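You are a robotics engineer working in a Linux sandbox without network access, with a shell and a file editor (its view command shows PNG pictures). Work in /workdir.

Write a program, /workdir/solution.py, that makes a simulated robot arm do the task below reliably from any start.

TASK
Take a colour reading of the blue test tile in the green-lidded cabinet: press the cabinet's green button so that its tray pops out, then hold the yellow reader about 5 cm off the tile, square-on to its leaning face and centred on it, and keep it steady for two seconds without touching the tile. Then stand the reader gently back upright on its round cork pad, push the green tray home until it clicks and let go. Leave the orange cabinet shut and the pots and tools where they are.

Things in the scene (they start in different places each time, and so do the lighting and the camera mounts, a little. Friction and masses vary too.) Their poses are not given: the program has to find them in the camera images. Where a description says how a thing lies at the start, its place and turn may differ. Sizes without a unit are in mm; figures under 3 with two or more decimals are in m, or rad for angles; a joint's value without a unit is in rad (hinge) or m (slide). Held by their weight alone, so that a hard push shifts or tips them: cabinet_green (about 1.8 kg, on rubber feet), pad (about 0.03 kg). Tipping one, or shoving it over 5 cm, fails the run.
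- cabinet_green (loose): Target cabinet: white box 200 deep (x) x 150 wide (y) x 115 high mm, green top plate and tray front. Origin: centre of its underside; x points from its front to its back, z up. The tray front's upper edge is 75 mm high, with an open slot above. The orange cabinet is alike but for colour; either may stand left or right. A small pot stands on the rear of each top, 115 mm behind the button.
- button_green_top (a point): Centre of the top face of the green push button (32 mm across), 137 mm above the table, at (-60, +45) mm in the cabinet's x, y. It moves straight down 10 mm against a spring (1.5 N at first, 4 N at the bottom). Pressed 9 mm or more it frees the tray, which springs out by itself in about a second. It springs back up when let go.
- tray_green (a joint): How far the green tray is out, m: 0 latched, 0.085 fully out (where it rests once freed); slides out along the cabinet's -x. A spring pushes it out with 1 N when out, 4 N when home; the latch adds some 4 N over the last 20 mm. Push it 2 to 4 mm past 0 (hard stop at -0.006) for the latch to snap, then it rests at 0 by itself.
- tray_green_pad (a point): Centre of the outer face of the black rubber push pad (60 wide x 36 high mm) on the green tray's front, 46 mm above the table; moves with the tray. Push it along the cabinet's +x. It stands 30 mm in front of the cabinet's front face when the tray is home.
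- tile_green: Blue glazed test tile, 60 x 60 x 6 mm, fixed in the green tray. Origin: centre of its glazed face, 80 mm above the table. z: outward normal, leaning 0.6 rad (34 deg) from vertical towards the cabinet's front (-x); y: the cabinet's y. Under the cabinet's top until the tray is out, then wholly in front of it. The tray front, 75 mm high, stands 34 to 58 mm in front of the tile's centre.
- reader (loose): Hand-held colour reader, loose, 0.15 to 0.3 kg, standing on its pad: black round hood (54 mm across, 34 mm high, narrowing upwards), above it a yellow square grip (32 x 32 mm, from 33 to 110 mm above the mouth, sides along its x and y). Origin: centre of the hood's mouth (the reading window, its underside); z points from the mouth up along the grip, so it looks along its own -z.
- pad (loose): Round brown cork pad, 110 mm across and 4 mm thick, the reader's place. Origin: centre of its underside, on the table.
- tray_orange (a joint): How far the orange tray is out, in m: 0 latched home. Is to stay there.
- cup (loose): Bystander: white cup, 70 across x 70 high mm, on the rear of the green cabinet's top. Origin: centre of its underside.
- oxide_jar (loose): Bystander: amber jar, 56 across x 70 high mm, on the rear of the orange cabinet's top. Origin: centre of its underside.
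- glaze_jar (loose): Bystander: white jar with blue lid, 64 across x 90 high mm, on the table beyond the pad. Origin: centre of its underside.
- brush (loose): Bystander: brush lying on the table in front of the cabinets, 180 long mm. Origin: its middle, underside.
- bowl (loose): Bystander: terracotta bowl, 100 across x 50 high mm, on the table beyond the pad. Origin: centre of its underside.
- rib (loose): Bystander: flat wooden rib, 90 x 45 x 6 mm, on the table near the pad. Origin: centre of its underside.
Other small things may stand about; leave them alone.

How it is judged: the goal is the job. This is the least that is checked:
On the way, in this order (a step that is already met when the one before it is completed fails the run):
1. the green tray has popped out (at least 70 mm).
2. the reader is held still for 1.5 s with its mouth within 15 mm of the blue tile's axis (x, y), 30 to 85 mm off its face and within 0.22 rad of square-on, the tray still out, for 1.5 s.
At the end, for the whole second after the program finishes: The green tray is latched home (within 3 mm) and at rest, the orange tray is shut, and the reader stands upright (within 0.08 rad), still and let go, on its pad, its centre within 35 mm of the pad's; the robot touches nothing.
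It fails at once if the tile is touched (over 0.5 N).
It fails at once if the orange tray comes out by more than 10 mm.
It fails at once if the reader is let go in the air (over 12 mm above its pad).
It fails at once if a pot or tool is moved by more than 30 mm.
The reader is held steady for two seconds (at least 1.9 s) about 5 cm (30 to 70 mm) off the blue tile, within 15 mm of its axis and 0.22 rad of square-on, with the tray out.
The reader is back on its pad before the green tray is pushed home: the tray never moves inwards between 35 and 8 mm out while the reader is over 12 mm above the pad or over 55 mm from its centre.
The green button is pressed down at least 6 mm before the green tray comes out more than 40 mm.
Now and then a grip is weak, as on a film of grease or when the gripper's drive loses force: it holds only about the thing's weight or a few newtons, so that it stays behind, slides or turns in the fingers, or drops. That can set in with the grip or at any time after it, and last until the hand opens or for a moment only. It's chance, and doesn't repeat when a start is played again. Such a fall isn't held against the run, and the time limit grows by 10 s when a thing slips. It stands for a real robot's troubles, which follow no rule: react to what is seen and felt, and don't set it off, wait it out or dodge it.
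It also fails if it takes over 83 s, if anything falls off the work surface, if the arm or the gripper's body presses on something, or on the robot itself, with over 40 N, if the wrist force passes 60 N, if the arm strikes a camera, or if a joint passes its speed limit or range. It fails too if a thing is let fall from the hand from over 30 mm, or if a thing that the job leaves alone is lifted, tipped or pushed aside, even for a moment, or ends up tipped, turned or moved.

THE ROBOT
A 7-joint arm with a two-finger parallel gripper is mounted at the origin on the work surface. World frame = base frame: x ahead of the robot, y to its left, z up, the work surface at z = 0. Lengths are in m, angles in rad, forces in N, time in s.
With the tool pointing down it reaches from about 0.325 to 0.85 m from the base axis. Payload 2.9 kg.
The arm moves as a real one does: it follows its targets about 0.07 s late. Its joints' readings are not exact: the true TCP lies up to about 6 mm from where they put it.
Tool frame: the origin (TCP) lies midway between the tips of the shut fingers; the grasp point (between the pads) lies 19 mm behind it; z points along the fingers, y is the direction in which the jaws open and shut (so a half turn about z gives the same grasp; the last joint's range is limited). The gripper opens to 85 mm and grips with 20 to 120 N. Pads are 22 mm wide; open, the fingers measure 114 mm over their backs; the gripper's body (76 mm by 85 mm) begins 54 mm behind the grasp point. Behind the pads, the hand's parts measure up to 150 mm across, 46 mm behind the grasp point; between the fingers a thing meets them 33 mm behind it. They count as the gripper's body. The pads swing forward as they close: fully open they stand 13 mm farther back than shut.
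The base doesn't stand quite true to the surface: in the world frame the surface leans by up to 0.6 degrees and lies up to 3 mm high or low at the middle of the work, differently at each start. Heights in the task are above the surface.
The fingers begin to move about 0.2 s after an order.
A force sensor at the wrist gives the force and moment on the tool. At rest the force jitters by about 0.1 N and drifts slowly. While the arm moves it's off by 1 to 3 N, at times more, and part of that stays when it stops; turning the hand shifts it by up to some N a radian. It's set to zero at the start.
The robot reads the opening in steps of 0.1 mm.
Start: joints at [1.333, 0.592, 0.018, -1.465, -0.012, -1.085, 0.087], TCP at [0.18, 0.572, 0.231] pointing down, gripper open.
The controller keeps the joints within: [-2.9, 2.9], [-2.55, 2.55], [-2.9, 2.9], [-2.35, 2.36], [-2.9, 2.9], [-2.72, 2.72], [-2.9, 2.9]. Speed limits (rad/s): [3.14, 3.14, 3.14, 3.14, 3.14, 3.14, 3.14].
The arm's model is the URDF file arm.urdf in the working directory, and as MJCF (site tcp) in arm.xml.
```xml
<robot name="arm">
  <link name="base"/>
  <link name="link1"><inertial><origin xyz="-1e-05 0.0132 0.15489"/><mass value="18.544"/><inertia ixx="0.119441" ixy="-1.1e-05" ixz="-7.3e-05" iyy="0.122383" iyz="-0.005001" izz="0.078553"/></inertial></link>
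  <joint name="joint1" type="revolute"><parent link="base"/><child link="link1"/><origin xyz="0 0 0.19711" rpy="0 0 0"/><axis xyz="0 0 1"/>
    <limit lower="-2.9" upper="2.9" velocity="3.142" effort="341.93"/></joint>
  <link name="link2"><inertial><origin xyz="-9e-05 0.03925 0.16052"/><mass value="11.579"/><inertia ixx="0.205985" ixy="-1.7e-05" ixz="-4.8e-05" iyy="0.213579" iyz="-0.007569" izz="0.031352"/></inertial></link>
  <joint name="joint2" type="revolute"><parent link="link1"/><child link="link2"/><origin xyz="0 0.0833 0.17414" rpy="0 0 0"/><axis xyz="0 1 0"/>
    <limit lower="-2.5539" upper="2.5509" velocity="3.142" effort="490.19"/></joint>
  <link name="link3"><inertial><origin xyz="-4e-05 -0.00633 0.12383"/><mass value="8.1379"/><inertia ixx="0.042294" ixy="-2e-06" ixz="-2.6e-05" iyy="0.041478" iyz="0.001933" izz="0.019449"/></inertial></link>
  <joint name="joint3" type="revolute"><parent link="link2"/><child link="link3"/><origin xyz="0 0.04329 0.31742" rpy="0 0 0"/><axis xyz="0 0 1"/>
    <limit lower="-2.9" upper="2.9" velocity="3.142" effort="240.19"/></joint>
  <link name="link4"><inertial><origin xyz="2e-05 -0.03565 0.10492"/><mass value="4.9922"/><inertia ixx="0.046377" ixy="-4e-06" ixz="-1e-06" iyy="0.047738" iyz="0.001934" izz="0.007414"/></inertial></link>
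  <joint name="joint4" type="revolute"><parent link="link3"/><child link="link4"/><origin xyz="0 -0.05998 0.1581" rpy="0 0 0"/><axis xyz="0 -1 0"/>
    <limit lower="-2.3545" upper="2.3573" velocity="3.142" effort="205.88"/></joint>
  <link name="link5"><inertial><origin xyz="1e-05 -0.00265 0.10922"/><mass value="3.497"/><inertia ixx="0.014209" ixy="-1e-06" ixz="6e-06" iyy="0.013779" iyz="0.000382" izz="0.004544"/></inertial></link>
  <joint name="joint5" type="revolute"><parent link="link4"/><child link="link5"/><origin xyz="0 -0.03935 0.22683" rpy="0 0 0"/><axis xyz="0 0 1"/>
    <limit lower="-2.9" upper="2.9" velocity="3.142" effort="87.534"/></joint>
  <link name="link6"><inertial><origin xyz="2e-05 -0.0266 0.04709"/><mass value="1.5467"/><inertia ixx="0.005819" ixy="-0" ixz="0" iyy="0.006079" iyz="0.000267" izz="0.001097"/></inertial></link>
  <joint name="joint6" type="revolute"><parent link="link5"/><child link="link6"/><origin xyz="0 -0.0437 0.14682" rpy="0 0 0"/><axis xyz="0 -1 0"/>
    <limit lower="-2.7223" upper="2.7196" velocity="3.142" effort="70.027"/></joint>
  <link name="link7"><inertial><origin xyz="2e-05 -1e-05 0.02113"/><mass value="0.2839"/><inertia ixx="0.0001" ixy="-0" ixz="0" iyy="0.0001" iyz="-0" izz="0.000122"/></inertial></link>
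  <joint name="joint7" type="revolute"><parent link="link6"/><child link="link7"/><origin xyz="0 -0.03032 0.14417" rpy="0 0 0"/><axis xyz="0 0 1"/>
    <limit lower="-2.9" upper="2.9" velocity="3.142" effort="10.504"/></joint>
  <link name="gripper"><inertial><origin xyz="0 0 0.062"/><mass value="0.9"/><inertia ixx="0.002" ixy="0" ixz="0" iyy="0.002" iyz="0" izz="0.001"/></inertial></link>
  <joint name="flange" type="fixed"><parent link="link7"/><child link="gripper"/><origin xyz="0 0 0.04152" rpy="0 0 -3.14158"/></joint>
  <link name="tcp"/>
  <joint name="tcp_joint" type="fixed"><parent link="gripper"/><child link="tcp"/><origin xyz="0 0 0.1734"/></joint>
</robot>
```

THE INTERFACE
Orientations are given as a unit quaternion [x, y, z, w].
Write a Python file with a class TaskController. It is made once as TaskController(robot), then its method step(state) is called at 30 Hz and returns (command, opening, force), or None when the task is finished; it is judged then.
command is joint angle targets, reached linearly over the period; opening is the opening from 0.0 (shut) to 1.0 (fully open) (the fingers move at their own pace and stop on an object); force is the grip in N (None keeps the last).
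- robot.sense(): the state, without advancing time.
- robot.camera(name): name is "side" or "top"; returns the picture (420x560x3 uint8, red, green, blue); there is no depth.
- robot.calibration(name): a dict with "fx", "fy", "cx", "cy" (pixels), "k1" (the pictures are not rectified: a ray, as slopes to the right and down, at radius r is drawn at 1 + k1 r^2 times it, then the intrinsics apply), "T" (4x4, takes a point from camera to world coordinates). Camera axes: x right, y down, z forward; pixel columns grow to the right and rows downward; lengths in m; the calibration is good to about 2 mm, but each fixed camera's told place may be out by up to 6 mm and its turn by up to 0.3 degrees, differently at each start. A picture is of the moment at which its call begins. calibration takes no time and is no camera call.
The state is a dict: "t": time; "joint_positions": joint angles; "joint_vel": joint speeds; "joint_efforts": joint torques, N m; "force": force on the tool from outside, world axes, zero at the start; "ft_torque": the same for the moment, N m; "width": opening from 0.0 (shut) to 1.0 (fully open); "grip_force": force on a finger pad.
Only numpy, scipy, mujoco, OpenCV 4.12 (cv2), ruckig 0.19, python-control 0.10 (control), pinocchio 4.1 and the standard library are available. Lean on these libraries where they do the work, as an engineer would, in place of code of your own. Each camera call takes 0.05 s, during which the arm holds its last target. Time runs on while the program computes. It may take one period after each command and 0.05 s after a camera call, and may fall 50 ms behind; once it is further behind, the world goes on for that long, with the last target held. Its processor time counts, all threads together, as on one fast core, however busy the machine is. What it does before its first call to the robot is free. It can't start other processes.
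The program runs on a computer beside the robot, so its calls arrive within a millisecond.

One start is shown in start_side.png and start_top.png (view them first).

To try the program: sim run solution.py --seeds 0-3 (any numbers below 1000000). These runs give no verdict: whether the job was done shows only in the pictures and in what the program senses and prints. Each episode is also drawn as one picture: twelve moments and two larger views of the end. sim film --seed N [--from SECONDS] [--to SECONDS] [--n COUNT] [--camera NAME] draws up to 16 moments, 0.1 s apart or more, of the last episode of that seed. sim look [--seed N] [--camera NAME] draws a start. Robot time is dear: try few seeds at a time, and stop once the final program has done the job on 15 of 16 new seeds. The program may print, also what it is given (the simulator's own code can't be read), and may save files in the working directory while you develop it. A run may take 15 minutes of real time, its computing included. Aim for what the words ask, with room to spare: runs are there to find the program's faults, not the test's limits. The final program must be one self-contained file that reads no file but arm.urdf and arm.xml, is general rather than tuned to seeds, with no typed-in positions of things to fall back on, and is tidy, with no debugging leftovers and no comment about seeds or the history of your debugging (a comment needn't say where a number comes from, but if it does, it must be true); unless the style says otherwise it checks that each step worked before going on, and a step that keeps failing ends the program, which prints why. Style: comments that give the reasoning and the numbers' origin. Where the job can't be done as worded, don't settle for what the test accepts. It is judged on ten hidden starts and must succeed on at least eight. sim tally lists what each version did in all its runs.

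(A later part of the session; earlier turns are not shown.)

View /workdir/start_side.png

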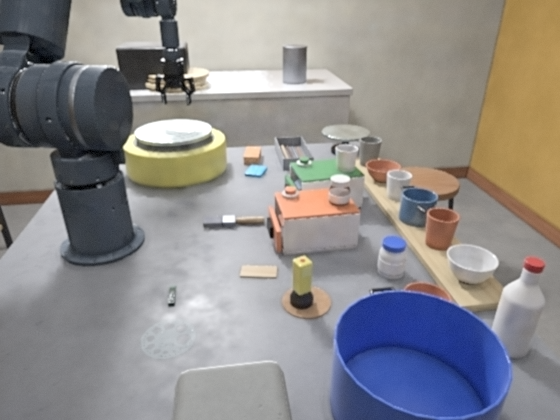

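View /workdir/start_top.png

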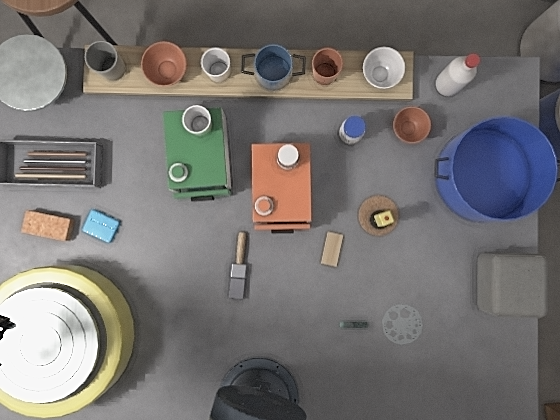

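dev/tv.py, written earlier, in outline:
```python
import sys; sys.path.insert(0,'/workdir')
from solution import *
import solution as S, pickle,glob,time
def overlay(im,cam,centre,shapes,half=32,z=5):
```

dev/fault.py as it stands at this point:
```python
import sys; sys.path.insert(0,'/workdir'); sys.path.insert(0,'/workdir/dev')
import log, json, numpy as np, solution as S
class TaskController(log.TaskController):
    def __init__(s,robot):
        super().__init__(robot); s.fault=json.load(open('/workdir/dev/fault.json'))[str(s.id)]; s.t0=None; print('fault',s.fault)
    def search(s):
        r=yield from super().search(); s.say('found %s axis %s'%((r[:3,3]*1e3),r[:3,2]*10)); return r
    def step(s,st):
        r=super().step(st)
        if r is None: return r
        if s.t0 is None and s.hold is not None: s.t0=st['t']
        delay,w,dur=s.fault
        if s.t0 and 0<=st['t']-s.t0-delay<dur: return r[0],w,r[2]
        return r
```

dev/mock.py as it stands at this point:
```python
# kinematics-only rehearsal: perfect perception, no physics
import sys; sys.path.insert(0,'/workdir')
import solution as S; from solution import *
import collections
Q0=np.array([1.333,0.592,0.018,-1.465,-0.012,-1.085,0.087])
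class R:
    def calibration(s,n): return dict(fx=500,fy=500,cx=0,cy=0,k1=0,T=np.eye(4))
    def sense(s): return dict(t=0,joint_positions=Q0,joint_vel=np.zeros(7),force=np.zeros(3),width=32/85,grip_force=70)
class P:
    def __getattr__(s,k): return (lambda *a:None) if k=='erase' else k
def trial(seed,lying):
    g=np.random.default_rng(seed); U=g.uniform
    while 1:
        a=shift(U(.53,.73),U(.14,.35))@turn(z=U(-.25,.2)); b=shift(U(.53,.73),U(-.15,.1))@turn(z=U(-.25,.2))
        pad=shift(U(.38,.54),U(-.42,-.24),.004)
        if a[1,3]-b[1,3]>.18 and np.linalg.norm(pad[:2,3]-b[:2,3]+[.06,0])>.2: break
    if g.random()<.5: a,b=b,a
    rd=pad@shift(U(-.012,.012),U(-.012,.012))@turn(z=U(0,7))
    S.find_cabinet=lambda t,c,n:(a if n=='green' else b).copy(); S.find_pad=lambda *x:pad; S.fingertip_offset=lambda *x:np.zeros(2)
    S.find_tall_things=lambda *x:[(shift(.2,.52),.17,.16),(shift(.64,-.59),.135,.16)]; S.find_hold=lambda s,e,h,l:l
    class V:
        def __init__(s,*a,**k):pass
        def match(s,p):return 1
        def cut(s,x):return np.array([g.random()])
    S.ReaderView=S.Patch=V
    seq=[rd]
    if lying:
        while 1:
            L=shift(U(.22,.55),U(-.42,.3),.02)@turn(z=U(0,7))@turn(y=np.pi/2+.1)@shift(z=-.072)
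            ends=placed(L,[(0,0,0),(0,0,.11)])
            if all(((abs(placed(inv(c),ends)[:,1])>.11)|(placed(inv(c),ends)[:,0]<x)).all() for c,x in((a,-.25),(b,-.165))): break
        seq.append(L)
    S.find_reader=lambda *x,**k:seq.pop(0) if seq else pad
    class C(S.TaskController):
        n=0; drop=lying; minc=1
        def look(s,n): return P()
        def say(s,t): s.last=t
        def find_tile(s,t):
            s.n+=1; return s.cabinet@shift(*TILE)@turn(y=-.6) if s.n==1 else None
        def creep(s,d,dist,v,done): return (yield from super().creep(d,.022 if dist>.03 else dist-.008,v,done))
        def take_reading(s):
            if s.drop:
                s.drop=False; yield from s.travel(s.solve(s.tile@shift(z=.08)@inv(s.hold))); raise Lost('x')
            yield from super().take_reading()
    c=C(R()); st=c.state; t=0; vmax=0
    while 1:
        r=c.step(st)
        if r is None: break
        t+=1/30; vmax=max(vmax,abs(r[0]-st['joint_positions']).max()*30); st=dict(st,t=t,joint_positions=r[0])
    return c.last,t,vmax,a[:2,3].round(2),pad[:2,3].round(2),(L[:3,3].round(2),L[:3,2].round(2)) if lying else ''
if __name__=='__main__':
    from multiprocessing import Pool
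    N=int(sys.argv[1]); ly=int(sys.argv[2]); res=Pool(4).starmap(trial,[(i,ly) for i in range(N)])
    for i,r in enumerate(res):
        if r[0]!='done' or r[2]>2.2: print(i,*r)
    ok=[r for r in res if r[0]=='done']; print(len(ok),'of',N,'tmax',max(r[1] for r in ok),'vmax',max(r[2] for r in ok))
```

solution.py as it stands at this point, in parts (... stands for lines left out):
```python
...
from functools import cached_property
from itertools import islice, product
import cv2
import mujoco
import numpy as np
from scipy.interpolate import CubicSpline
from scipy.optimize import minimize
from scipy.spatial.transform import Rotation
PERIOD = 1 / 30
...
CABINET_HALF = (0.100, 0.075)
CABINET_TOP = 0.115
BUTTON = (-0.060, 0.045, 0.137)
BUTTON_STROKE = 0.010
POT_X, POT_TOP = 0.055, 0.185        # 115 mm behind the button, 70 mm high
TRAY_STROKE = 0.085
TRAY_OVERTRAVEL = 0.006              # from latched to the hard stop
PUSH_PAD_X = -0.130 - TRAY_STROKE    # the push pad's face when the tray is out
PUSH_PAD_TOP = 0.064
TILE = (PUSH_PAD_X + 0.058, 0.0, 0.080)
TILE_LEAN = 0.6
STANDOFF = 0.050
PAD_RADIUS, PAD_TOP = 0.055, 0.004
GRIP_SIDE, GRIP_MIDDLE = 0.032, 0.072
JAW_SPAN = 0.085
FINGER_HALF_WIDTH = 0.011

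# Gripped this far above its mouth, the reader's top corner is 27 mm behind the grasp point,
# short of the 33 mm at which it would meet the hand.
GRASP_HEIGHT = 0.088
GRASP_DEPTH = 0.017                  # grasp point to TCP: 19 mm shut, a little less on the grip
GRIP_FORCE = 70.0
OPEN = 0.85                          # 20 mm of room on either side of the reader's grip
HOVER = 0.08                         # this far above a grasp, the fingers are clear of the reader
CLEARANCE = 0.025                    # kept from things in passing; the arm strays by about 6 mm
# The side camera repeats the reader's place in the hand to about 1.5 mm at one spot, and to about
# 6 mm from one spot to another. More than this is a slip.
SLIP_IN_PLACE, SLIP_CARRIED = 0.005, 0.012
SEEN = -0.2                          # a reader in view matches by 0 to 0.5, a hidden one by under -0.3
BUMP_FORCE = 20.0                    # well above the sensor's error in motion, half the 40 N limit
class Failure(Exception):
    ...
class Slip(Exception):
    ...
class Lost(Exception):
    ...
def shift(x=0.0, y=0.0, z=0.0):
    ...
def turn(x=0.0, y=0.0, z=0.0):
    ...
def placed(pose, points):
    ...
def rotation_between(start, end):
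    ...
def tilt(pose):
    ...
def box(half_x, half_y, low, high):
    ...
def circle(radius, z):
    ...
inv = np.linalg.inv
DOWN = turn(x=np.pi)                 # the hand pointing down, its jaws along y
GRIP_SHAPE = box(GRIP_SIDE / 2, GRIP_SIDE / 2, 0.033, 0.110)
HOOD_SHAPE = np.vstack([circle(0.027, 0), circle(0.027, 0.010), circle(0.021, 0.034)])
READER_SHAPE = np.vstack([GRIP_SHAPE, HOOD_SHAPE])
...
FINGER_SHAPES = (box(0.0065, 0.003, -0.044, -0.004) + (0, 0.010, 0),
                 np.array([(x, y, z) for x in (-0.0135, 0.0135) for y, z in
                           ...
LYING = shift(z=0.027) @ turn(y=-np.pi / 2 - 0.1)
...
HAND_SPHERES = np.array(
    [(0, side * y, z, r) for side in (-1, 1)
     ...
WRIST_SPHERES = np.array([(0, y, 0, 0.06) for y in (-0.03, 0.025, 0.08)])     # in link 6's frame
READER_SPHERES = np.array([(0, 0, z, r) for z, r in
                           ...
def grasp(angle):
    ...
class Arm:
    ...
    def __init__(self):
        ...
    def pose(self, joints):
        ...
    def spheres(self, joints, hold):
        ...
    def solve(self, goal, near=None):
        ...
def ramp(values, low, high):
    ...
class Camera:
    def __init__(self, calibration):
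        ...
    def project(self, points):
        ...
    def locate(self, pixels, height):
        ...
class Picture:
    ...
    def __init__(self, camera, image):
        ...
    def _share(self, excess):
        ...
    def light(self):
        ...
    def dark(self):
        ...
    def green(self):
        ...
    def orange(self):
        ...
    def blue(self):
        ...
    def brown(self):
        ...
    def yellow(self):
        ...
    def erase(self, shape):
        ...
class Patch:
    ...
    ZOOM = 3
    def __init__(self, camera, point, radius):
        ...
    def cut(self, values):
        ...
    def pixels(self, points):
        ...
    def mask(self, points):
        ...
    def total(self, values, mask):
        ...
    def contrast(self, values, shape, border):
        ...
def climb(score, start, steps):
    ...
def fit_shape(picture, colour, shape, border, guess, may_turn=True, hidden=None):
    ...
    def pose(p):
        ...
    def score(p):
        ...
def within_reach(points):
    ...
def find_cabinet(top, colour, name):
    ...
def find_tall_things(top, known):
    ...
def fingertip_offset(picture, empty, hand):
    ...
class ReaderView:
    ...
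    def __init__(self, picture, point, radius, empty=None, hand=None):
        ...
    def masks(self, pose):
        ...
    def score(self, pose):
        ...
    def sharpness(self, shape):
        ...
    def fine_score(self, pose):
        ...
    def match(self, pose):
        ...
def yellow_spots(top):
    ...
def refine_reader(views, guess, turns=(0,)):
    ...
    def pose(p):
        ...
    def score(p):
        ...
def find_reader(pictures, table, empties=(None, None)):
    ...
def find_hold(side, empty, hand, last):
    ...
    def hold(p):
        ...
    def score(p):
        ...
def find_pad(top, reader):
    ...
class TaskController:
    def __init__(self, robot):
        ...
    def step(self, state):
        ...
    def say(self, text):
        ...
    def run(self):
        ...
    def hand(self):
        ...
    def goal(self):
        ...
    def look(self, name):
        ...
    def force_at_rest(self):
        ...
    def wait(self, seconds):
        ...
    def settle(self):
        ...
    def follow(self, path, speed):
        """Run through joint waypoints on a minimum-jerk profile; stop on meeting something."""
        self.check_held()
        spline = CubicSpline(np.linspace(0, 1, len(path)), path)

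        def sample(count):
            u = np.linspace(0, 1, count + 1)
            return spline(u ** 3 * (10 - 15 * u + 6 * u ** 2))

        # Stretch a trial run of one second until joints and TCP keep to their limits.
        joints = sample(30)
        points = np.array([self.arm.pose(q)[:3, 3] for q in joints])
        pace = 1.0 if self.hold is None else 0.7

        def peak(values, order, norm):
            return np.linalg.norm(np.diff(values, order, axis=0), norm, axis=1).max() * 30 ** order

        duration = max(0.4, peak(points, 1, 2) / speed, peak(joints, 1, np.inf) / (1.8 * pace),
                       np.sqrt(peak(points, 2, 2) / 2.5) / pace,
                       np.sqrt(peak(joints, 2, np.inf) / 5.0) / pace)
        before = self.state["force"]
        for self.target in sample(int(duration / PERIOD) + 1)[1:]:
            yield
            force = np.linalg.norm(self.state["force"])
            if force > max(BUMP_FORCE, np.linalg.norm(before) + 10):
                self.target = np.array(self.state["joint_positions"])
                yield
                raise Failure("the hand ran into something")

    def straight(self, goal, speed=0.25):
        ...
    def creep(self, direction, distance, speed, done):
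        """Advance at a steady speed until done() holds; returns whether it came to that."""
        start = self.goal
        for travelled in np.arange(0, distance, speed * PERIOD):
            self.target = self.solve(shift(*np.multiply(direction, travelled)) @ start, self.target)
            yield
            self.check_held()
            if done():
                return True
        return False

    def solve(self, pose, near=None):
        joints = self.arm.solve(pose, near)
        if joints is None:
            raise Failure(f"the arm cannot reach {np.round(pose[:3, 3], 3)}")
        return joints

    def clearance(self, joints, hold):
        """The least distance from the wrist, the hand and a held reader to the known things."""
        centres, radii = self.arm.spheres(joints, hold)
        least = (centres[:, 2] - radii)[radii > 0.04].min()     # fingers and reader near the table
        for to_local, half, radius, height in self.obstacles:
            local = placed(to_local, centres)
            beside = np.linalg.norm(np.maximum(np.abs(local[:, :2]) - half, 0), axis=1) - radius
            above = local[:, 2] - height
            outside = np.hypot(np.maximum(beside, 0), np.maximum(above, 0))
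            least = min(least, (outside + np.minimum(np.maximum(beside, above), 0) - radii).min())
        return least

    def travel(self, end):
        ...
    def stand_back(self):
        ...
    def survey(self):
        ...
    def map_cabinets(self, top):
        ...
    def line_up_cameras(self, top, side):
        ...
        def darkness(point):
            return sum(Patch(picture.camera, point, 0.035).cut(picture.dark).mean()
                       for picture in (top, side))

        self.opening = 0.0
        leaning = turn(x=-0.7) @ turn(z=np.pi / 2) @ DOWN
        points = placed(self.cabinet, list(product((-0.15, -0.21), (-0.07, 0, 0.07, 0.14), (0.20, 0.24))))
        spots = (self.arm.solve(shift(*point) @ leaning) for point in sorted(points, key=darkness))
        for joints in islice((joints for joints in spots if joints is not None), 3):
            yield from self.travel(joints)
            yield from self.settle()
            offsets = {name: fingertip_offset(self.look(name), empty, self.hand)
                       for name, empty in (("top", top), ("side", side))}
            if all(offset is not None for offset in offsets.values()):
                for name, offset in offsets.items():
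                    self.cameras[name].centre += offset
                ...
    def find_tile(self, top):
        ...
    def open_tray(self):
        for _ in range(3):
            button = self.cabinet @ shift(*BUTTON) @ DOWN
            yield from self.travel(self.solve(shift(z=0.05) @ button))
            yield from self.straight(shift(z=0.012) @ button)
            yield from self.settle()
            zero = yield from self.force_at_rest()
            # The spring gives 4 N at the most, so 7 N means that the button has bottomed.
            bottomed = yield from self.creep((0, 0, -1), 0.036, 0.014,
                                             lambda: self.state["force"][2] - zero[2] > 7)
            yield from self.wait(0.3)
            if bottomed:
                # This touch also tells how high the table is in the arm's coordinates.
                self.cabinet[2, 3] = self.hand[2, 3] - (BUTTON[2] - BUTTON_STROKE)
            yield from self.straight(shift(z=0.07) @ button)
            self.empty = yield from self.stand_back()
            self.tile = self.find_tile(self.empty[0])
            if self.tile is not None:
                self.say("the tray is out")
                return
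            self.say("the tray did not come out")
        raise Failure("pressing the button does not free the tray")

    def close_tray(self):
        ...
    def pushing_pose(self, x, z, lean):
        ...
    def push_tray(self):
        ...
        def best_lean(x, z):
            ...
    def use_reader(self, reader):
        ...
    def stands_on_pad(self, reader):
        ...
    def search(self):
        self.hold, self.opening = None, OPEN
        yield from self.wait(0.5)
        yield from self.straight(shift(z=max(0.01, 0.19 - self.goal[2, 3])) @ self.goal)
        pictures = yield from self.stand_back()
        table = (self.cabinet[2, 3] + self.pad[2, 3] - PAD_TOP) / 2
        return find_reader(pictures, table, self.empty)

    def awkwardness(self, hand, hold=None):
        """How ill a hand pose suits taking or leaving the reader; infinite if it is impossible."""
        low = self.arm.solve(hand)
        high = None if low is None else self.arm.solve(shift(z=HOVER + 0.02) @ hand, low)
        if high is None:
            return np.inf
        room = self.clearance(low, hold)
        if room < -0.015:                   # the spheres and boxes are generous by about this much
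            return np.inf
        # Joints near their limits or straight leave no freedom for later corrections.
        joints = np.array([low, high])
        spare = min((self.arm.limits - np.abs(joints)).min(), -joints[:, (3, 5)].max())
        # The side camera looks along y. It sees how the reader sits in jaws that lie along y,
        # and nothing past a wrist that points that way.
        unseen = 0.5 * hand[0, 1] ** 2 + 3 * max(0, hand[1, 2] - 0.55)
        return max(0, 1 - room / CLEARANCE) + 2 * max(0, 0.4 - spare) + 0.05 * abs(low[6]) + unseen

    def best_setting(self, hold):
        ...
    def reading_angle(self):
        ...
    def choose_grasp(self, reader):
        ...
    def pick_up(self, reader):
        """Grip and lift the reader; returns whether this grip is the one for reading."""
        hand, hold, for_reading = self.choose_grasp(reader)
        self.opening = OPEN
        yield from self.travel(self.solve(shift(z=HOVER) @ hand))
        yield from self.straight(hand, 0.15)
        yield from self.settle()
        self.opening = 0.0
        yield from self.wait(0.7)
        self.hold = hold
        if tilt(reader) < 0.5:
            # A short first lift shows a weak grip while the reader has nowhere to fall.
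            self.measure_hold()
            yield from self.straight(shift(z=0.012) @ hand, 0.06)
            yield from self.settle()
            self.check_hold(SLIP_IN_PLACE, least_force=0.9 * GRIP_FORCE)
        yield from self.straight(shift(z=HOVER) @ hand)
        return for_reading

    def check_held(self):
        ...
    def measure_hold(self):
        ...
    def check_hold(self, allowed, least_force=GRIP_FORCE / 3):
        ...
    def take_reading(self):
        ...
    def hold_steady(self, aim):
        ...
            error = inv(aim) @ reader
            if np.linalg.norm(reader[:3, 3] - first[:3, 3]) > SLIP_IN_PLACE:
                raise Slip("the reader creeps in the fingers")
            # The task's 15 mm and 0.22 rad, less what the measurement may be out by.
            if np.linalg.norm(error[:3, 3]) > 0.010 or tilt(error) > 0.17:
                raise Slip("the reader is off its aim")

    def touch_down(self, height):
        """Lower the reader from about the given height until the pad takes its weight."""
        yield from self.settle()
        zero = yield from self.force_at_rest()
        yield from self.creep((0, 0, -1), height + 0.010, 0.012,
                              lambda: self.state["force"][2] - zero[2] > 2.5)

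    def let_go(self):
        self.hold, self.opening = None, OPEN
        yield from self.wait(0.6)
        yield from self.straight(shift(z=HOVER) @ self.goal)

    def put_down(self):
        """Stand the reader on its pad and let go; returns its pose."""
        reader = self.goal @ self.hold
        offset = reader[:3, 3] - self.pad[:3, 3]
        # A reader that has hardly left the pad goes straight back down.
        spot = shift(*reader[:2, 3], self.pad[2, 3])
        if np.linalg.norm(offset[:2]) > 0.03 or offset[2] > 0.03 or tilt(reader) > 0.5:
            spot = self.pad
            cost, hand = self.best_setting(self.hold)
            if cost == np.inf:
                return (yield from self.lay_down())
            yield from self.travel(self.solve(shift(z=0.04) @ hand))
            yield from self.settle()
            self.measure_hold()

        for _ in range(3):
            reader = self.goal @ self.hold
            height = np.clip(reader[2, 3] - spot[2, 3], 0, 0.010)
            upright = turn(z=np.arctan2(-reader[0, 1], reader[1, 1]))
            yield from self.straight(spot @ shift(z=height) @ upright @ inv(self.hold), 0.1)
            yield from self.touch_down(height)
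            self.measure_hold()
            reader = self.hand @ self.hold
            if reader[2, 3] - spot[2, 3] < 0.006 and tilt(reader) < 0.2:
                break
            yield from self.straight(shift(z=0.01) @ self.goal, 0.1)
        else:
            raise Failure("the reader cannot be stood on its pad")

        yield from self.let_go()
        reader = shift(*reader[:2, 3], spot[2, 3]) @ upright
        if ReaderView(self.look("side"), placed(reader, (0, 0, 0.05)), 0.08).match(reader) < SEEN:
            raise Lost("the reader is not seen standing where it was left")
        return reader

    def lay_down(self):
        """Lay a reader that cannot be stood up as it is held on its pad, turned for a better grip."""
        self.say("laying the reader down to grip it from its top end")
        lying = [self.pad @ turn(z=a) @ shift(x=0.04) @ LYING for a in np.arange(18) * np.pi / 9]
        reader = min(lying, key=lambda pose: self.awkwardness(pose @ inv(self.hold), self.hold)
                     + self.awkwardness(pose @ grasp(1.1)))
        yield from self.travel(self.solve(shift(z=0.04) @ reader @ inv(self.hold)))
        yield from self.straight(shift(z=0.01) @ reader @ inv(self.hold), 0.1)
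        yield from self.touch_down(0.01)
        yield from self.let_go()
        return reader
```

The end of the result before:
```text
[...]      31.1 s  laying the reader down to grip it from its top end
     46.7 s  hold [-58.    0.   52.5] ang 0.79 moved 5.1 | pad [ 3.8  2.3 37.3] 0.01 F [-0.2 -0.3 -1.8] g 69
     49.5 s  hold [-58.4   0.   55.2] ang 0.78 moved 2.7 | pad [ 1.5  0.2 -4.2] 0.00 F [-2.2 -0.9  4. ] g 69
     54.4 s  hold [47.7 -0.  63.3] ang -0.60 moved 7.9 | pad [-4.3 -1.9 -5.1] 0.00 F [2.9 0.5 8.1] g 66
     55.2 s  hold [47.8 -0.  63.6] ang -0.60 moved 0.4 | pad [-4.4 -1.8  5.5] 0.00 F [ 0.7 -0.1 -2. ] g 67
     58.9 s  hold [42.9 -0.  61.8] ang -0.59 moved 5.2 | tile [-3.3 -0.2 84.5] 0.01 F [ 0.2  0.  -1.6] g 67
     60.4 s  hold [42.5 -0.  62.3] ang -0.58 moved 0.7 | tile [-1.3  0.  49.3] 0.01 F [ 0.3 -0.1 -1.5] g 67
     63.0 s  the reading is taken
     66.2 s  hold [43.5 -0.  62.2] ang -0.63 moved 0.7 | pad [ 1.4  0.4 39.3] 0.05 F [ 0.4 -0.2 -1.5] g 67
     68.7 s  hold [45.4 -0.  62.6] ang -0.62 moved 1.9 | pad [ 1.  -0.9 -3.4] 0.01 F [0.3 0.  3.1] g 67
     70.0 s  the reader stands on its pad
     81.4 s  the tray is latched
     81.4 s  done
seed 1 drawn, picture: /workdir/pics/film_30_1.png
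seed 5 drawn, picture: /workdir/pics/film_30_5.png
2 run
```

```bash
cd /workdir; python3 - <<'E'
import sys; sys.path.insert(0,'dev')
from tv import *
np.set_printoptions(precision=2,suppress=True,linewidth=200); arm=Arm()
for i in(41003,40789):
    D=pickle.load(open(f'dev/r_{i}.pkl','rb')); print(i,D['cab'][:3,3]*1e3,D['pad'][:3,3]*1e3)
    S=D['states']
    big=[k for k,(s,q,w) in enumerate(S) if np.linalg.norm(s['force'])>18 and 20<s['t']<60]
    ks=sorted({j for k in big for j in range(k-8,min(k+3,len(S)))})
    for k in ks[:: 2]:
        s,q,w=S[k]; h=arm.pose(s['joint_positions']); print('%.2f'%s['t'],h[:3,3]*1e3,(arm.pose(q)-h)[:3,3]*1e3,h[:3,2],s['force'],round(s['width'],2),round(s['grip_force']))
E
sim film --seed 1 --from 29 --to 35 --n 12; sim film --seed 5 --from 28 --to 50 --n 16
```

```text
41003 [673.42  15.44  -4.54] [ 495.14 -299.28    3.49]
34.37 [281.07   4.8   40.88] [8.13 9.54 2.  ] [-0.26  0.51 -0.82] [ 0.71 -1.55 14.14] 0.36 69
34.43 [286.63  10.98  41.65] [12.16  8.54  3.29] [-0.23  0.58 -0.78] [ 0.73 -2.79 14.05] 0.36 70
34.50 [294.18  16.7   43.37] [16.79  6.39  4.4 ] [-0.19  0.64 -0.75] [-2.24 -2.26 12.83] 0.36 70
34.57 [304.1   21.58  46.13] [21.34  2.99  5.17] [-0.15  0.69 -0.7 ] [-5.05 -2.23 14.72] 0.36 71
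34.63 [316.93  24.86  49.73] [24.9  -1.33  5.72] [-0.09  0.75 -0.66] [-5.44 -1.16 17.43] 0.36 71
34.70 [331.29  25.65  54.23] [-7.18 -0.03 -2.31] [-0.03  0.79 -0.61] [-2.68  3.01 27.4 ] 0.36 72
40789 [654.66 -47.23  -3.97] [ 501.55 -300.71   -0.91]
29.73 [287.56   5.5   10.26] [ 3.69 -0.3  -0.75] [-0.58  0.13 -0.8 ] [-1.68  0.34  9.85] 0.85 5
29.79 [287.56   5.51  10.26] [ 3.69 -0.31 -0.76] [-0.58  0.13 -0.8 ] [-1.7   0.53  9.84] 0.85 5
29.86 [287.59   5.5   10.26] [ 3.66 -0.31 -0.76] [-0.58  0.13 -0.8 ] [-1.61  0.45  9.85] 0.85 5
29.93 [287.58   5.5   10.25] [ 3.67 -0.3  -0.75] [-0.58  0.13 -0.8 ] [-1.81  0.44  9.96] 0.85 5
29.99 [287.93   5.75  10.47] [ 3.32 -0.55 -0.97] [-0.58  0.14 -0.8 ] [ 4.18  3.29 24.14] 0.81 12
30.06 [288.55   6.26  11.15] [ 2.7  -1.06 -1.65] [-0.58  0.14 -0.8 ] [ 6.5   8.2  36.46] 0.7 17
30.12 [287.38   7.23  11.33] [ 3.87 -2.03 -1.82] [-0.58  0.14 -0.8 ] [ 0.92 10.51 38.26] 0.58 17
30.19 [287.02   5.75  10.65] [ 4.23 -0.55 -1.14] [-0.58  0.14 -0.8 ] [-7.13 -3.05 12.65] 0.46 2
picture: /workdir/pics/part_2_1.png
picture: /workdir/pics/part_3_5.png
```

View /workdir/pics/part_2_1.png

View /workdir/pics/part_3_5.png

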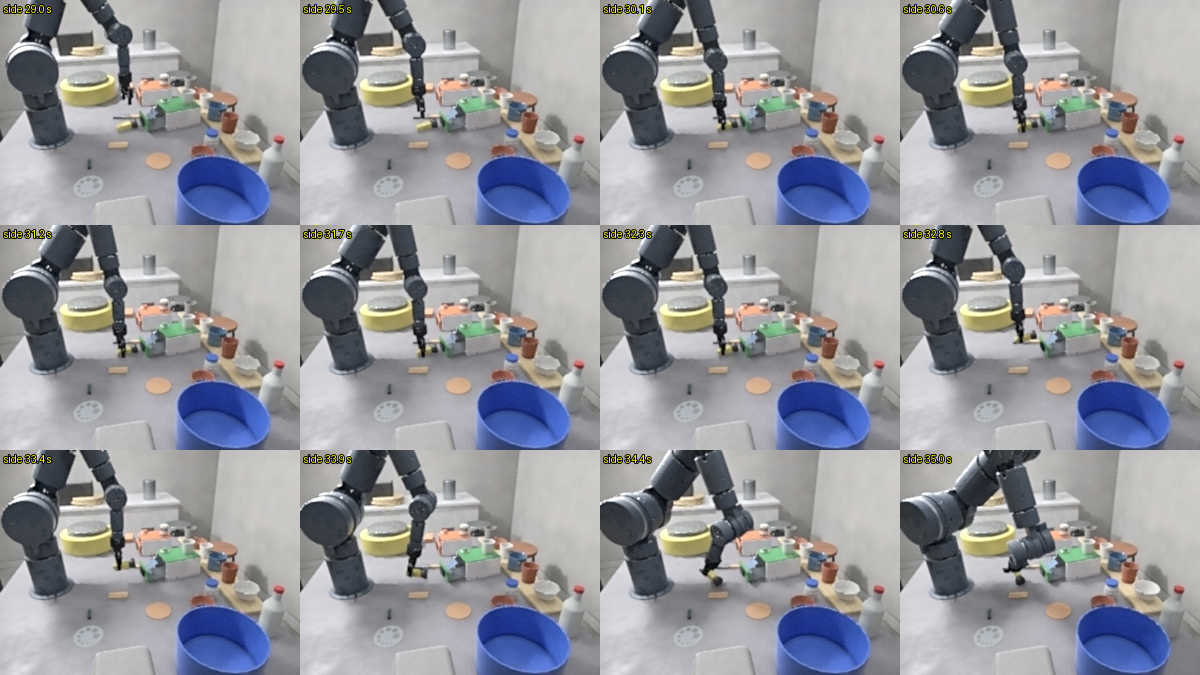

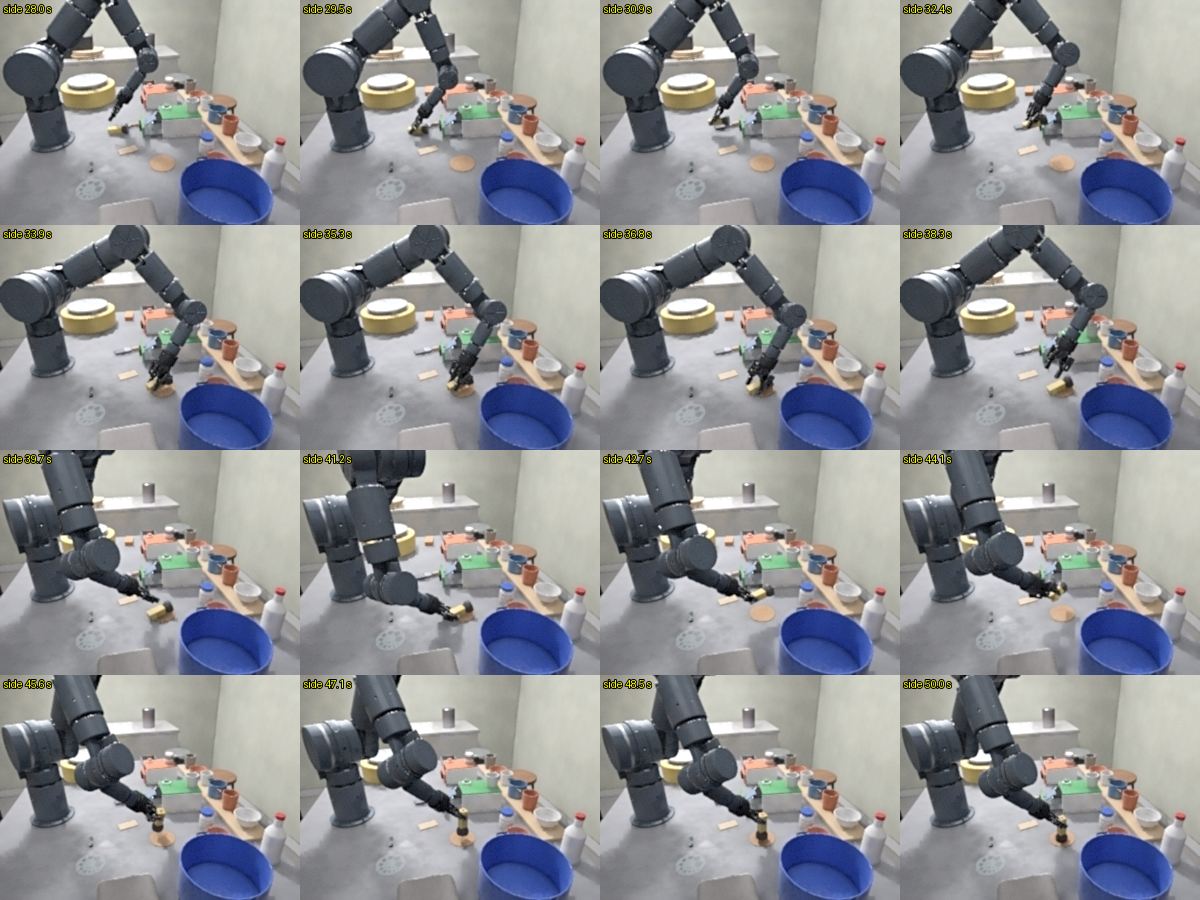

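```bash
cd /workdir; python3 - <<'E'
s=open('/workdir/solution.py').read()
def rep(a,b):
    global s
    assert s.count(a)==1,a
    s=s.replace(a,b)
rep('''    def clearance(self, joints, hold):
        """The least distance from the wrist, the hand and a held reader to the known things."""
        centres, radii = self.arm.spheres(joints, hold)
        least = (centres[:, 2] - radii)[radii > 0.04].min()     # fingers and reader near the table
''','''    def clearance(self, joints, hold, landed=False):
        """The least distance from the wrist, the hand and a held reader to the known things.

        When `landed`, the fingers and the reader (the small spheres) are meant to be at the table.
        """
        centres, radii = self.arm.spheres(joints, hold)
        least = (centres[:, 2] - radii)[radii > (0.04 if landed else 0)].min()
''')
rep("room = self.clearance(low, hold)","room = self.clearance(low, hold, landed=True)")
rep('''        self.check_held()
        spline''','''        spline''')
rep('''            yield
            force = np''','''            yield
            self.check_held()
            force = np''')
rep('''        yield from self.wait(0.5)
        yield from self.straight(shift(z=max''','''        yield from self.straight(shift(z=max''')
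a=s.index('        self.opening = OPEN\n        yield from self.travel(self.solve(shift(z=HOVER)'); b=s.index('            # A short first lift')
s=s[:a]+'''        standing = tilt(reader) < 0.5
        # A fallen reader may lie next to a tool: the fingers open less and feel their way down.
        self.opening = OPEN if standing else OPEN_NARROW
        yield from self.travel(self.solve(shift(z=HOVER) @ hand))
        yield from self.straight(shift(z=0 if standing else 0.012) @ hand, 0.15)
        if not standing and (yield from self.touch_down(0.012)):
            yield from self.straight(shift(z=0.004) @ self.goal)
        yield from self.settle()
        self.opening = 0.0
        yield from self.wait(0.7)
        self.hold = inv(self.goal) @ hand @ hold
        if standing:
'''+s[b:]
rep('''    def touch_down(self, height):
        """Lower the reader from about the given height until the pad takes its weight."""
        yield from self.settle()
        zero = yield from self.force_at_rest()
        yield from self.creep((0, 0, -1), height + 0.010, 0.012,
                              lambda: self.state["force"][2] - zero[2] > 2.5)

''','')
rep("self.touch_down(height)","self.touch_down(height + 0.010)")
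rep("self.touch_down(0.01)\n","self.touch_down(0.020)\n")
a=s.index('    def creep'); b=s.index('    def solve(self, pose')
s=s[:a]+'''    def touch_down(self, depth, force=2.5):
        """Go down slowly, by the depth at most, until the force is felt; returns whether it was."""
        yield from self.settle()
        zero = yield from self.force_at_rest()
        start = self.goal
        for lowered in np.arange(0, depth, TOUCH_SPEED * PERIOD):
            self.target = self.solve(shift(z=-lowered) @ start, self.target)
            yield
            self.check_held()
            if self.state["force"][2] - zero[2] > force:
                return True
        return False

'''+s[b:]
rep('''            yield from self.settle()
            zero = yield from self.force_at_rest()
            # The spring gives 4 N at the most, so 7 N means that the button has bottomed.
            bottomed = yield from self.creep((0, 0, -1), 0.036, 0.014,
                                             lambda: self.state["force"][2] - zero[2] > 7)
''','''            # The spring gives 4 N at the most, so 7 N means that the button has bottomed.
            bottomed = yield from self.touch_down(0.036, force=7)
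''')
rep('''OPEN = 0.85                          # 20 mm of room on either side of the reader's grip
''','''OPEN, OPEN_NARROW = 0.85, 0.65       # 20 mm, or 11 mm, of room on either side of the reader's grip
TOUCH_SPEED = 0.012                  # meeting a hard stop at this speed overshoots by 5 to 10 N
''')
rep('''    def let_go(self):
        self.hold, self.opening = None, OPEN''','''    def let_go(self):
        self.hold, self.opening = None, OPEN''')
open('/workdir/solution.py','w').write(s)
s=open('dev/mock.py').read()
rep("def creep(s,d,dist,v,done): return (yield from super().creep(d,.022 if dist>.03 else dist-.008,v,done))","def touch_down(s,dist,force=0): return (yield from super().touch_down(.022 if dist>.03 else dist if s.hold is None else dist-.010))")
open('dev/mock.py','w').write(s)
E
OMP_NUM_THREADS=1 python3 dev/mock.py 200 0; OMP_NUM_THREADS=1 python3 dev/mock.py 200 1 | cut -c1-200
```

```text
200 of 200 tmax 36.50000000000049 vmax 1.8046327829034703
6 giving up: the reader lies where the hand cannot take it 17.70000000000004 1.6030869236979162 [ 0.7  -0.12] [ 0.47 -0.36] (array([ 0.47, -0.22,  0.03]), array([ 0.99, -0.02, -0.1 ]))
18 giving up: the reader lies where the hand cannot take it 15.166666666666623 1.6072084809270049 [0.55 0.09] [ 0.48 -0.32] (array([0.23, 0.18, 0.03]), array([-0.  , -0.99, -0.1 ]))
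27 giving up: the reader lies where the hand cannot take it 16.466666666666644 1.7665488754032066 [0.59 0.34] [ 0.43 -0.36] (array([0.36, 0.21, 0.03]), array([ 0.97,  0.2 , -0.1 ]))
130 giving up: the reader lies where the hand cannot take it 17.533333333333363 1.7954934314207582 [ 0.69 -0.14] [ 0.48 -0.27] (array([ 0.4 , -0.24,  0.03]), array([ 0.24,  0.96, -0.1 ]))
133 giving up: there is no free path 20.766666666666858 1.7783056317981296 [0.73 0.25] [ 0.51 -0.26] (array([ 0.29, -0.04,  0.03]), array([-0.02,  0.99, -0.1 ]))
148 giving up: the reader lies where the hand cannot take it 15.899999999999954 1.6924550561126974 [0.66 0.26] [ 0.52 -0.38] (array([ 0.61, -0.22,  0.03]), array([-0.93,  0.36, -0.1 ]))
177 giving up: the arm cannot reach [0.442 0.144 0.021] 19.933333333333483 1.7875492164363793 [ 0.62 -0.12] [ 0.54 -0.34] (array([0.51, 0.09, 0.03]), array([-0.8 ,  0.59, -0.1 ]))
184 giving up: the arm cannot reach [ 0.216 -0.261  0.042] 18.333333333333403 1.761323990523374 [0.67 0.05] [ 0.44 -0.35] (array([ 0.25, -0.34,  0.03]), array([-0.44,  0.89, -0.1 ]))
192 of 200 tmax 69.33333333333196 vmax 1.8046365138404497
```

```bash
cd /workdir; echo '{"41003":[6.8,0.7,0.6]}' > dev/fault.json; sim run dev/fault.py --seeds 1; sim run dev/log.py --seeds 11,19,25,35,28,21
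```

```text
seed 1: ran (82.63 s, 2.27 s of it while the program computed)
  peaks (forces smoothed over 0.04 s; joint_speed as a share of its limit): {'wrist_N': 16.85, 'joint_speed': 0.64}
  printed:
    id 41003
    fault [6.8, 0.7, 0.6]
    offsets {'top': array([-5.7,  1. ]), 'side': array([1.7, 0. ])}
      9.3 s  the tray is out
     13.3 s  hold [51.8  0.  54.9] ang -0.60 moved 2.3 | pad [ 7.4 -3.9 -0.8] 0.00 F [1.1 0.1 2.3] g 68
     14.1 s  hold [52.4  0.  55.7] ang -0.61 moved 1.0 | pad [ 7.6 -4.  10.2] 0.01 F [-0.   0.1 -2.4] g 69
     17.2 s  hold [53.1  0.  54.5] ang -0.61 moved 1.5 | tile [ 1.   0.2 81.3] 0.01 F [-0.3  0.5 -2.5] g 69
     19.0 s  hold [53.   0.  54.4] ang -0.61 moved 0.2 | tile [-0.8  0.2 49.8] 0.01 F [-0.6 -0.1 -2.3] g 69
     20.5 s  hold [40.6  0.  88.9] ang -0.46 moved 37.6 | tile [-28.9   0.1  28.6] 0.15 F [-0.5 -0.1 -0.2] g 0
     21.1 s  the grip on the reader is weak: putting it down to grip it anew
     21.2 s  the reader is not in the fingers
     23.1 s  found [386.  -28.4  26.4] axis [-9.7  2.2 -1. ]
     29.5 s  laying the reader down to grip it from its top end
     45.5 s  hold [-57.2  -0.   45.1] ang 0.80 moved 5.5 | pad [ 3.7  2.3 43.5] 0.00 F [-0.3 -0.  -2.8] g 70
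     48.6 s  hold [-58.   -0.   46.8] ang 0.79 moved 1.8 | pad [ 0.9  0.1 -6. ] 0.02 F [-2.7 -0.5  3.3] g 71
     53.5 s  hold [47.5  0.  62. ] ang -0.60 moved 6.7 | pad [-4.2 -1.5 -4.1] 0.00 F [2.2 0.4 6.2] g 69
     54.4 s  hold [47.4  0.  62.9] ang -0.59 moved 0.9 | pad [-5.2 -1.7  6.5] 0.01 F [-0.1  0.  -2.1] g 69
     58.3 s  hold [45.3  0.  61.2] ang -0.60 moved 2.7 | tile [-0.7 -0.4 82.2] 0.01 F [-0.1  0.5 -2.4] g 69
     60.1 s  hold [44.7  0.  61.6] ang -0.57 moved 0.7 | tile [-1.7  0.5 49.2] 0.03 F [-0.4 -0.  -2.5] g 69
     62.7 s  the reading is taken
     65.7 s  hold [44.6  0.  62.4] ang -0.60 moved 1.1 | pad [ 0.6  0.4 38.7] 0.03 F [-0.3  0.4 -2.2] g 69
     68.4 s  hold [45.1  0.  62.7] ang -0.59 moved 0.6 | pad [ 0.6 -1.1 -3.7] 0.00 F [0.6 0.2 4.2] g 69
     69.6 s  the reader stands on its pad
     80.7 s  the tray is latched
     80.7 s  done
seed 1 drawn, picture: /workdir/pics/film_31_1.png
1 run
seed 11: ran (41.24 s, 0.81 s of it while the program computed)
  peaks (forces smoothed over 0.04 s; joint_speed as a share of its limit): {'wrist_N': 17.96, 'joint_speed': 0.56}
  printed:
    id 39879
    offsets {'top': array([-1.7,  2.7]), 'side': array([ 0., -3.])}
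      9.8 s  the tray is out
     13.8 s  hold [54.5  0.  59.6] ang -0.64 moved 6.2 | pad [11.6 -7.6 -6.1] 0.04 F [1.6 0.3 4.9] g 70
     14.5 s  hold [54.7  0.  59.5] ang -0.64 moved 0.2 | pad [12.7 -8.2  5.5] 0.05 F [-0.  -0.3 -1.2] g 70
     18.4 s  hold [51.6  0.  61. ] ang -0.63 moved 3.4 | tile [-3.8 -0.8 80.8] 0.02 F [-0.1  0.1 -1.4] g 70
     19.4 s  hold [51.4  0.  60.8] ang -0.62 moved 0.3 | tile [-0.5  0.7 49.7] 0.01 F [-0.1  0.3 -1.4] g 70
     21.9 s  the reading is taken
     25.2 s  hold [52.9  0.  59.5] ang -0.62 moved 3.0 | pad [ 2.4  0.7 40.2] 0.03 F [-0.1 -0.2 -1.4] g 70
     28.0 s  hold [54.2  0.  59.5] ang -0.65 moved 1.3 | pad [ 1.8 -0.1 -5.5] 0.02 F [0.1 0.5 2.2] g 70
     29.2 s  the reader stands on its pad
     39.5 s  the tray is latched
     39.5 s  done
seed 19: ran (51.13 s, 0.96 s of it while the program computed)
  peaks (forces smoothed over 0.04 s; joint_speed as a share of its limit): {'wrist_N': 19.64, 'joint_speed': 0.53}
  printed:
    id 42277
    offsets {'top': array([-3.7, -3. ]), 'side': array([ 0.7, -1. ])}
     11.9 s  the tray is out
     15.7 s  hold [60.5  0.  51.1] ang -0.71 moved 3.9 | pad [ -9.4 -10.2  -3.1] 0.01 F [0.7 1.  3. ] g 71
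     17.2 s  hold [67.9  0.  61.5] ang -0.70 moved 12.7 | pad [ -9.4 -11.1  -3.1] 0.00 F [ 0.1 -0.2 -0.1] g 6
     17.2 s  the grip on the reader is weak: putting it down to grip it anew
     18.8 s  hold [65.2  0.  57. ] ang -0.70 moved 5.2 | pad [-9.4 -9.9 -2.7] 0.00 F [ 0.1 -0.5  0.7] g 7
     23.2 s  hold [59.   0.  51.9] ang -0.72 moved 2.8 | pad [-9.5 -9.9 -3.1] 0.02 F [0.6 0.  0.2] g 69
     24.7 s  hold [61.1  0.  53.7] ang -0.72 moved 2.8 | pad [ -7.8 -10.8   7.6] 0.02 F [ 0.4  0.1 -1.7] g 69
     27.7 s  hold [57.9  0.  52.8] ang -0.71 moved 3.4 | tile [-2.4 -0.4 83.2] 0.01 F [ 0.7  0.5 -1.3] g 69
     28.8 s  hold [58.2  0.  52.9] ang -0.70 moved 0.3 | tile [-0.9  0.4 49.4] 0.01 F [ 0.3 -0.2 -1.4] g 69
     31.3 s  the reading is taken
     34.7 s  hold [59.5  0.  51.9] ang -0.73 moved 2.6 | pad [ 2.1  0.4 38.8] 0.04 F [ 0.2 -0.1 -1.6] g 69
     37.3 s  hold [59.2  0.  50.9] ang -0.73 moved 1.0 | pad [ 0.1  0.2 -2.1] 0.00 F [1.3 0.5 3.8] g 70
     38.6 s  the reader stands on its pad
     49.4 s  the tray is latched
     49.4 s  done
seed 25: ran (43.46 s, 0.96 s of it while the program computed)
  peaks (forces smoothed over 0.04 s; joint_speed as a share of its limit): {'wrist_N': 17.84, 'joint_speed': 0.56}
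  printed:
    id 41669
    offsets {'top': array([-0.7,  2. ]), 'side': array([ 0.7, -3. ])}
      8.5 s  the tray is out
     12.5 s  hold [49.5  0.  56.7] ang -0.61 moved 1.0 | pad [-4.3 -9.4 -0.8] 0.01 F [ 0.1 -0.1  1.6] g 69
     14.0 s  hold [49.2  0.  57.9] ang -0.60 moved 1.3 | pad [-5.8 -7.6  9.4] 0.00 F [-0.5 -0.  -1.6] g 69
     18.0 s  the reader is hidden from the side camera; going by where it last was
     18.0 s  hold [49.2  0.  57.9] ang -0.60 moved 0.0 | tile [ 0.3 -0.3 80.1] 0.00 F [-0.5  0.5 -1.1] g 69
     19.8 s  hold [51.3  0.  59.8] ang -0.59 moved 2.8 | tile [-0.6 -0.4 46.6] 0.02 F [-0.1 -0.  -1.2] g 69
     22.3 s  the reading is taken
     26.6 s  hold [48.1  0.  56.3] ang -0.61 moved 4.7 | pad [ 0.3  0.1 45.4] 0.02 F [-0.2  0.1 -1.1] g 69
     29.4 s  hold [48.2  0.  56.6] ang -0.60 moved 0.3 | pad [-0.  -0.9 -0.2] 0.01 F [1.1 1.  4.1] g 70
     30.6 s  the reader stands on its pad
     41.7 s  the tray is latched
     41.7 s  done
seed 35: ran (41.08 s, 0.88 s of it while the program computed)
  peaks (forces smoothed over 0.04 s; joint_speed as a share of its limit): {'wrist_N': 21.94, 'joint_speed': 0.57}
  printed:
    id 42670
    offsets {'top': array([-1.3, -0.7]), 'side': array([0.7, 1.3])}
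      9.7 s  the tray is out
     13.6 s  hold [49.   0.  59.8] ang -0.60 moved 4.3 | pad [ 1.  -9.8 -2.9] 0.00 F [ 0.8 -1.3  4.1] g 69
     14.8 s  hold [49.8  0.  60.5] ang -0.61 moved 1.0 | pad [ 1.3 -8.1  7.5] 0.01 F [ 0.3  0.1 -1.6] g 69
     17.7 s  hold [48.5  0.  60.6] ang -0.57 moved 1.3 | tile [-1.  -0.2 81.1] 0.04 F [-0.2  0.1 -1.8] g 69
     18.5 s  hold [48.7  0.  59.5] ang -0.57 moved 1.2 | tile [-0.2  0.3 50.4] 0.00 F [ 0.1 -0.  -1.4] g 69
     21.1 s  the reading is taken
     24.0 s  hold [48.2  0.  59.1] ang -0.62 moved 1.1 | pad [ 0.2  0.5 40.6] 0.04 F [ 0.   0.5 -1.4] g 69
     26.6 s  hold [48.8  0.  58.9] ang -0.62 moved 0.6 | pad [ 0.8 -0.6 -1.4] 0.00 F [0.6 1.  3.5] g 70
     27.9 s  the reader stands on its pad
     39.3 s  the tray is latched
     39.3 s  done
seed 28: ran (44.79 s, 1.12 s of it while the program computed)
  peaks (forces smoothed over 0.04 s; joint_speed as a share of its limit): {'wrist_N': 26.4, 'joint_speed': 0.56}
  printed:
    id 42115
    offsets {'top': array([-4. ,  1.3]), 'side': array([0.3, 0. ])}
      9.4 s  the tray is out
     14.0 s  hold [49.7  0.  58. ] ang -0.61 moved 2.4 | pad [-11.1  -4.8  -2.4] 0.01 F [ 0.3 -0.2  1. ] g 69
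     14.6 s  hold [50.2  0.  59.3] ang -0.61 moved 1.4 | pad [-9.8 -5.7  8.8] 0.01 F [-0.1 -0.1 -0.9] g 69
     19.0 s  hold [51.1  0.  60.6] ang -0.61 moved 1.6 | tile [ 0.8 -0.8 78.4] 0.00 F [ 0.   0.1 -1.4] g 69
     20.7 s  hold [51.1  0.  60.4] ang -0.62 moved 0.2 | tile [-0.8 -0.2 49.5] 0.00 F [-0.4  0.3 -1.4] g 69
     23.2 s  the reading is taken
     27.9 s  hold [50.1  0.  58. ] ang -0.64 moved 3.2 | pad [ 0.9  0.5 42.6] 0.04 F [-0.4 -0.  -1.2] g 69
     30.6 s  hold [49.9  0.  58.1] ang -0.62 moved 0.2 | pad [-0.3 -0.5 -2.7] 0.02 F [0.5 0.8 3.3] g 69
     31.8 s  the reader stands on its pad
     42.9 s  the tray is latched
     42.9 s  done
seed 21: ran (41.11 s, 0.94 s of it while the program computed)
  peaks (forces smoothed over 0.04 s; joint_speed as a share of its limit): {'wrist_N': 15.86, 'joint_speed': 0.56}
  printed:
    id 44272
    offsets {'top': array([-5. , -2.7]), 'side': array([-0.3,  0.3])}
      8.5 s  the tray is out
     12.4 s  hold [46.1 -0.  61.6] ang -0.52 moved 6.9 | pad [-5.8  8.7 -3.2] 0.08 F [ 1.4 -0.5  4.9] g 70
     13.0 s  hold [46.3 -0.  62.2] ang -0.51 moved 0.7 | pad [-4.6  8.3  7.8] 0.08 F [-0.1 -0.2 -1.3] g 69
     16.6 s  hold [47.  -0.  59.7] ang -0.57 moved 2.6 | tile [ 1.8 -0.3 81.9] 0.06 F [-0.1  0.1 -1.3] g 69
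     18.5 s  hold [47.5 -0.  60.2] ang -0.57 moved 0.7 | tile [-0.5 -0.5 48.3] 0.00 F [ 0.2 -0.2 -1.9] g 69
     21.0 s  the reading is taken
     24.4 s  hold [47.6 -0.  61.8] ang -0.58 moved 2.3 | pad [-0.8  0.8 37.8] 0.01 F [-0.2 -0.3 -1.8] g 69
     27.3 s  hold [47.8 -0.  62.9] ang -0.58 moved 1.1 | pad [ 1.  -0.4 -4.3] 0.00 F [ 1.3 -0.2  2.6] g 70
     28.6 s  the reader stands on its pad
     39.2 s  the tray is latched
     39.2 s  done
seed 11 drawn, picture: /workdir/pics/film_37_11.png
seed 19 drawn, picture: /workdir/pics/film_37_19.png
seed 21 drawn, picture: /workdir/pics/film_37_21.png
seed 25 drawn, picture: /workdir/pics/film_37_25.png
seed 28 drawn, picture: /workdir/pics/film_37_28.png
seed 35 drawn, picture: /workdir/pics/film_37_35.png
6 run
```

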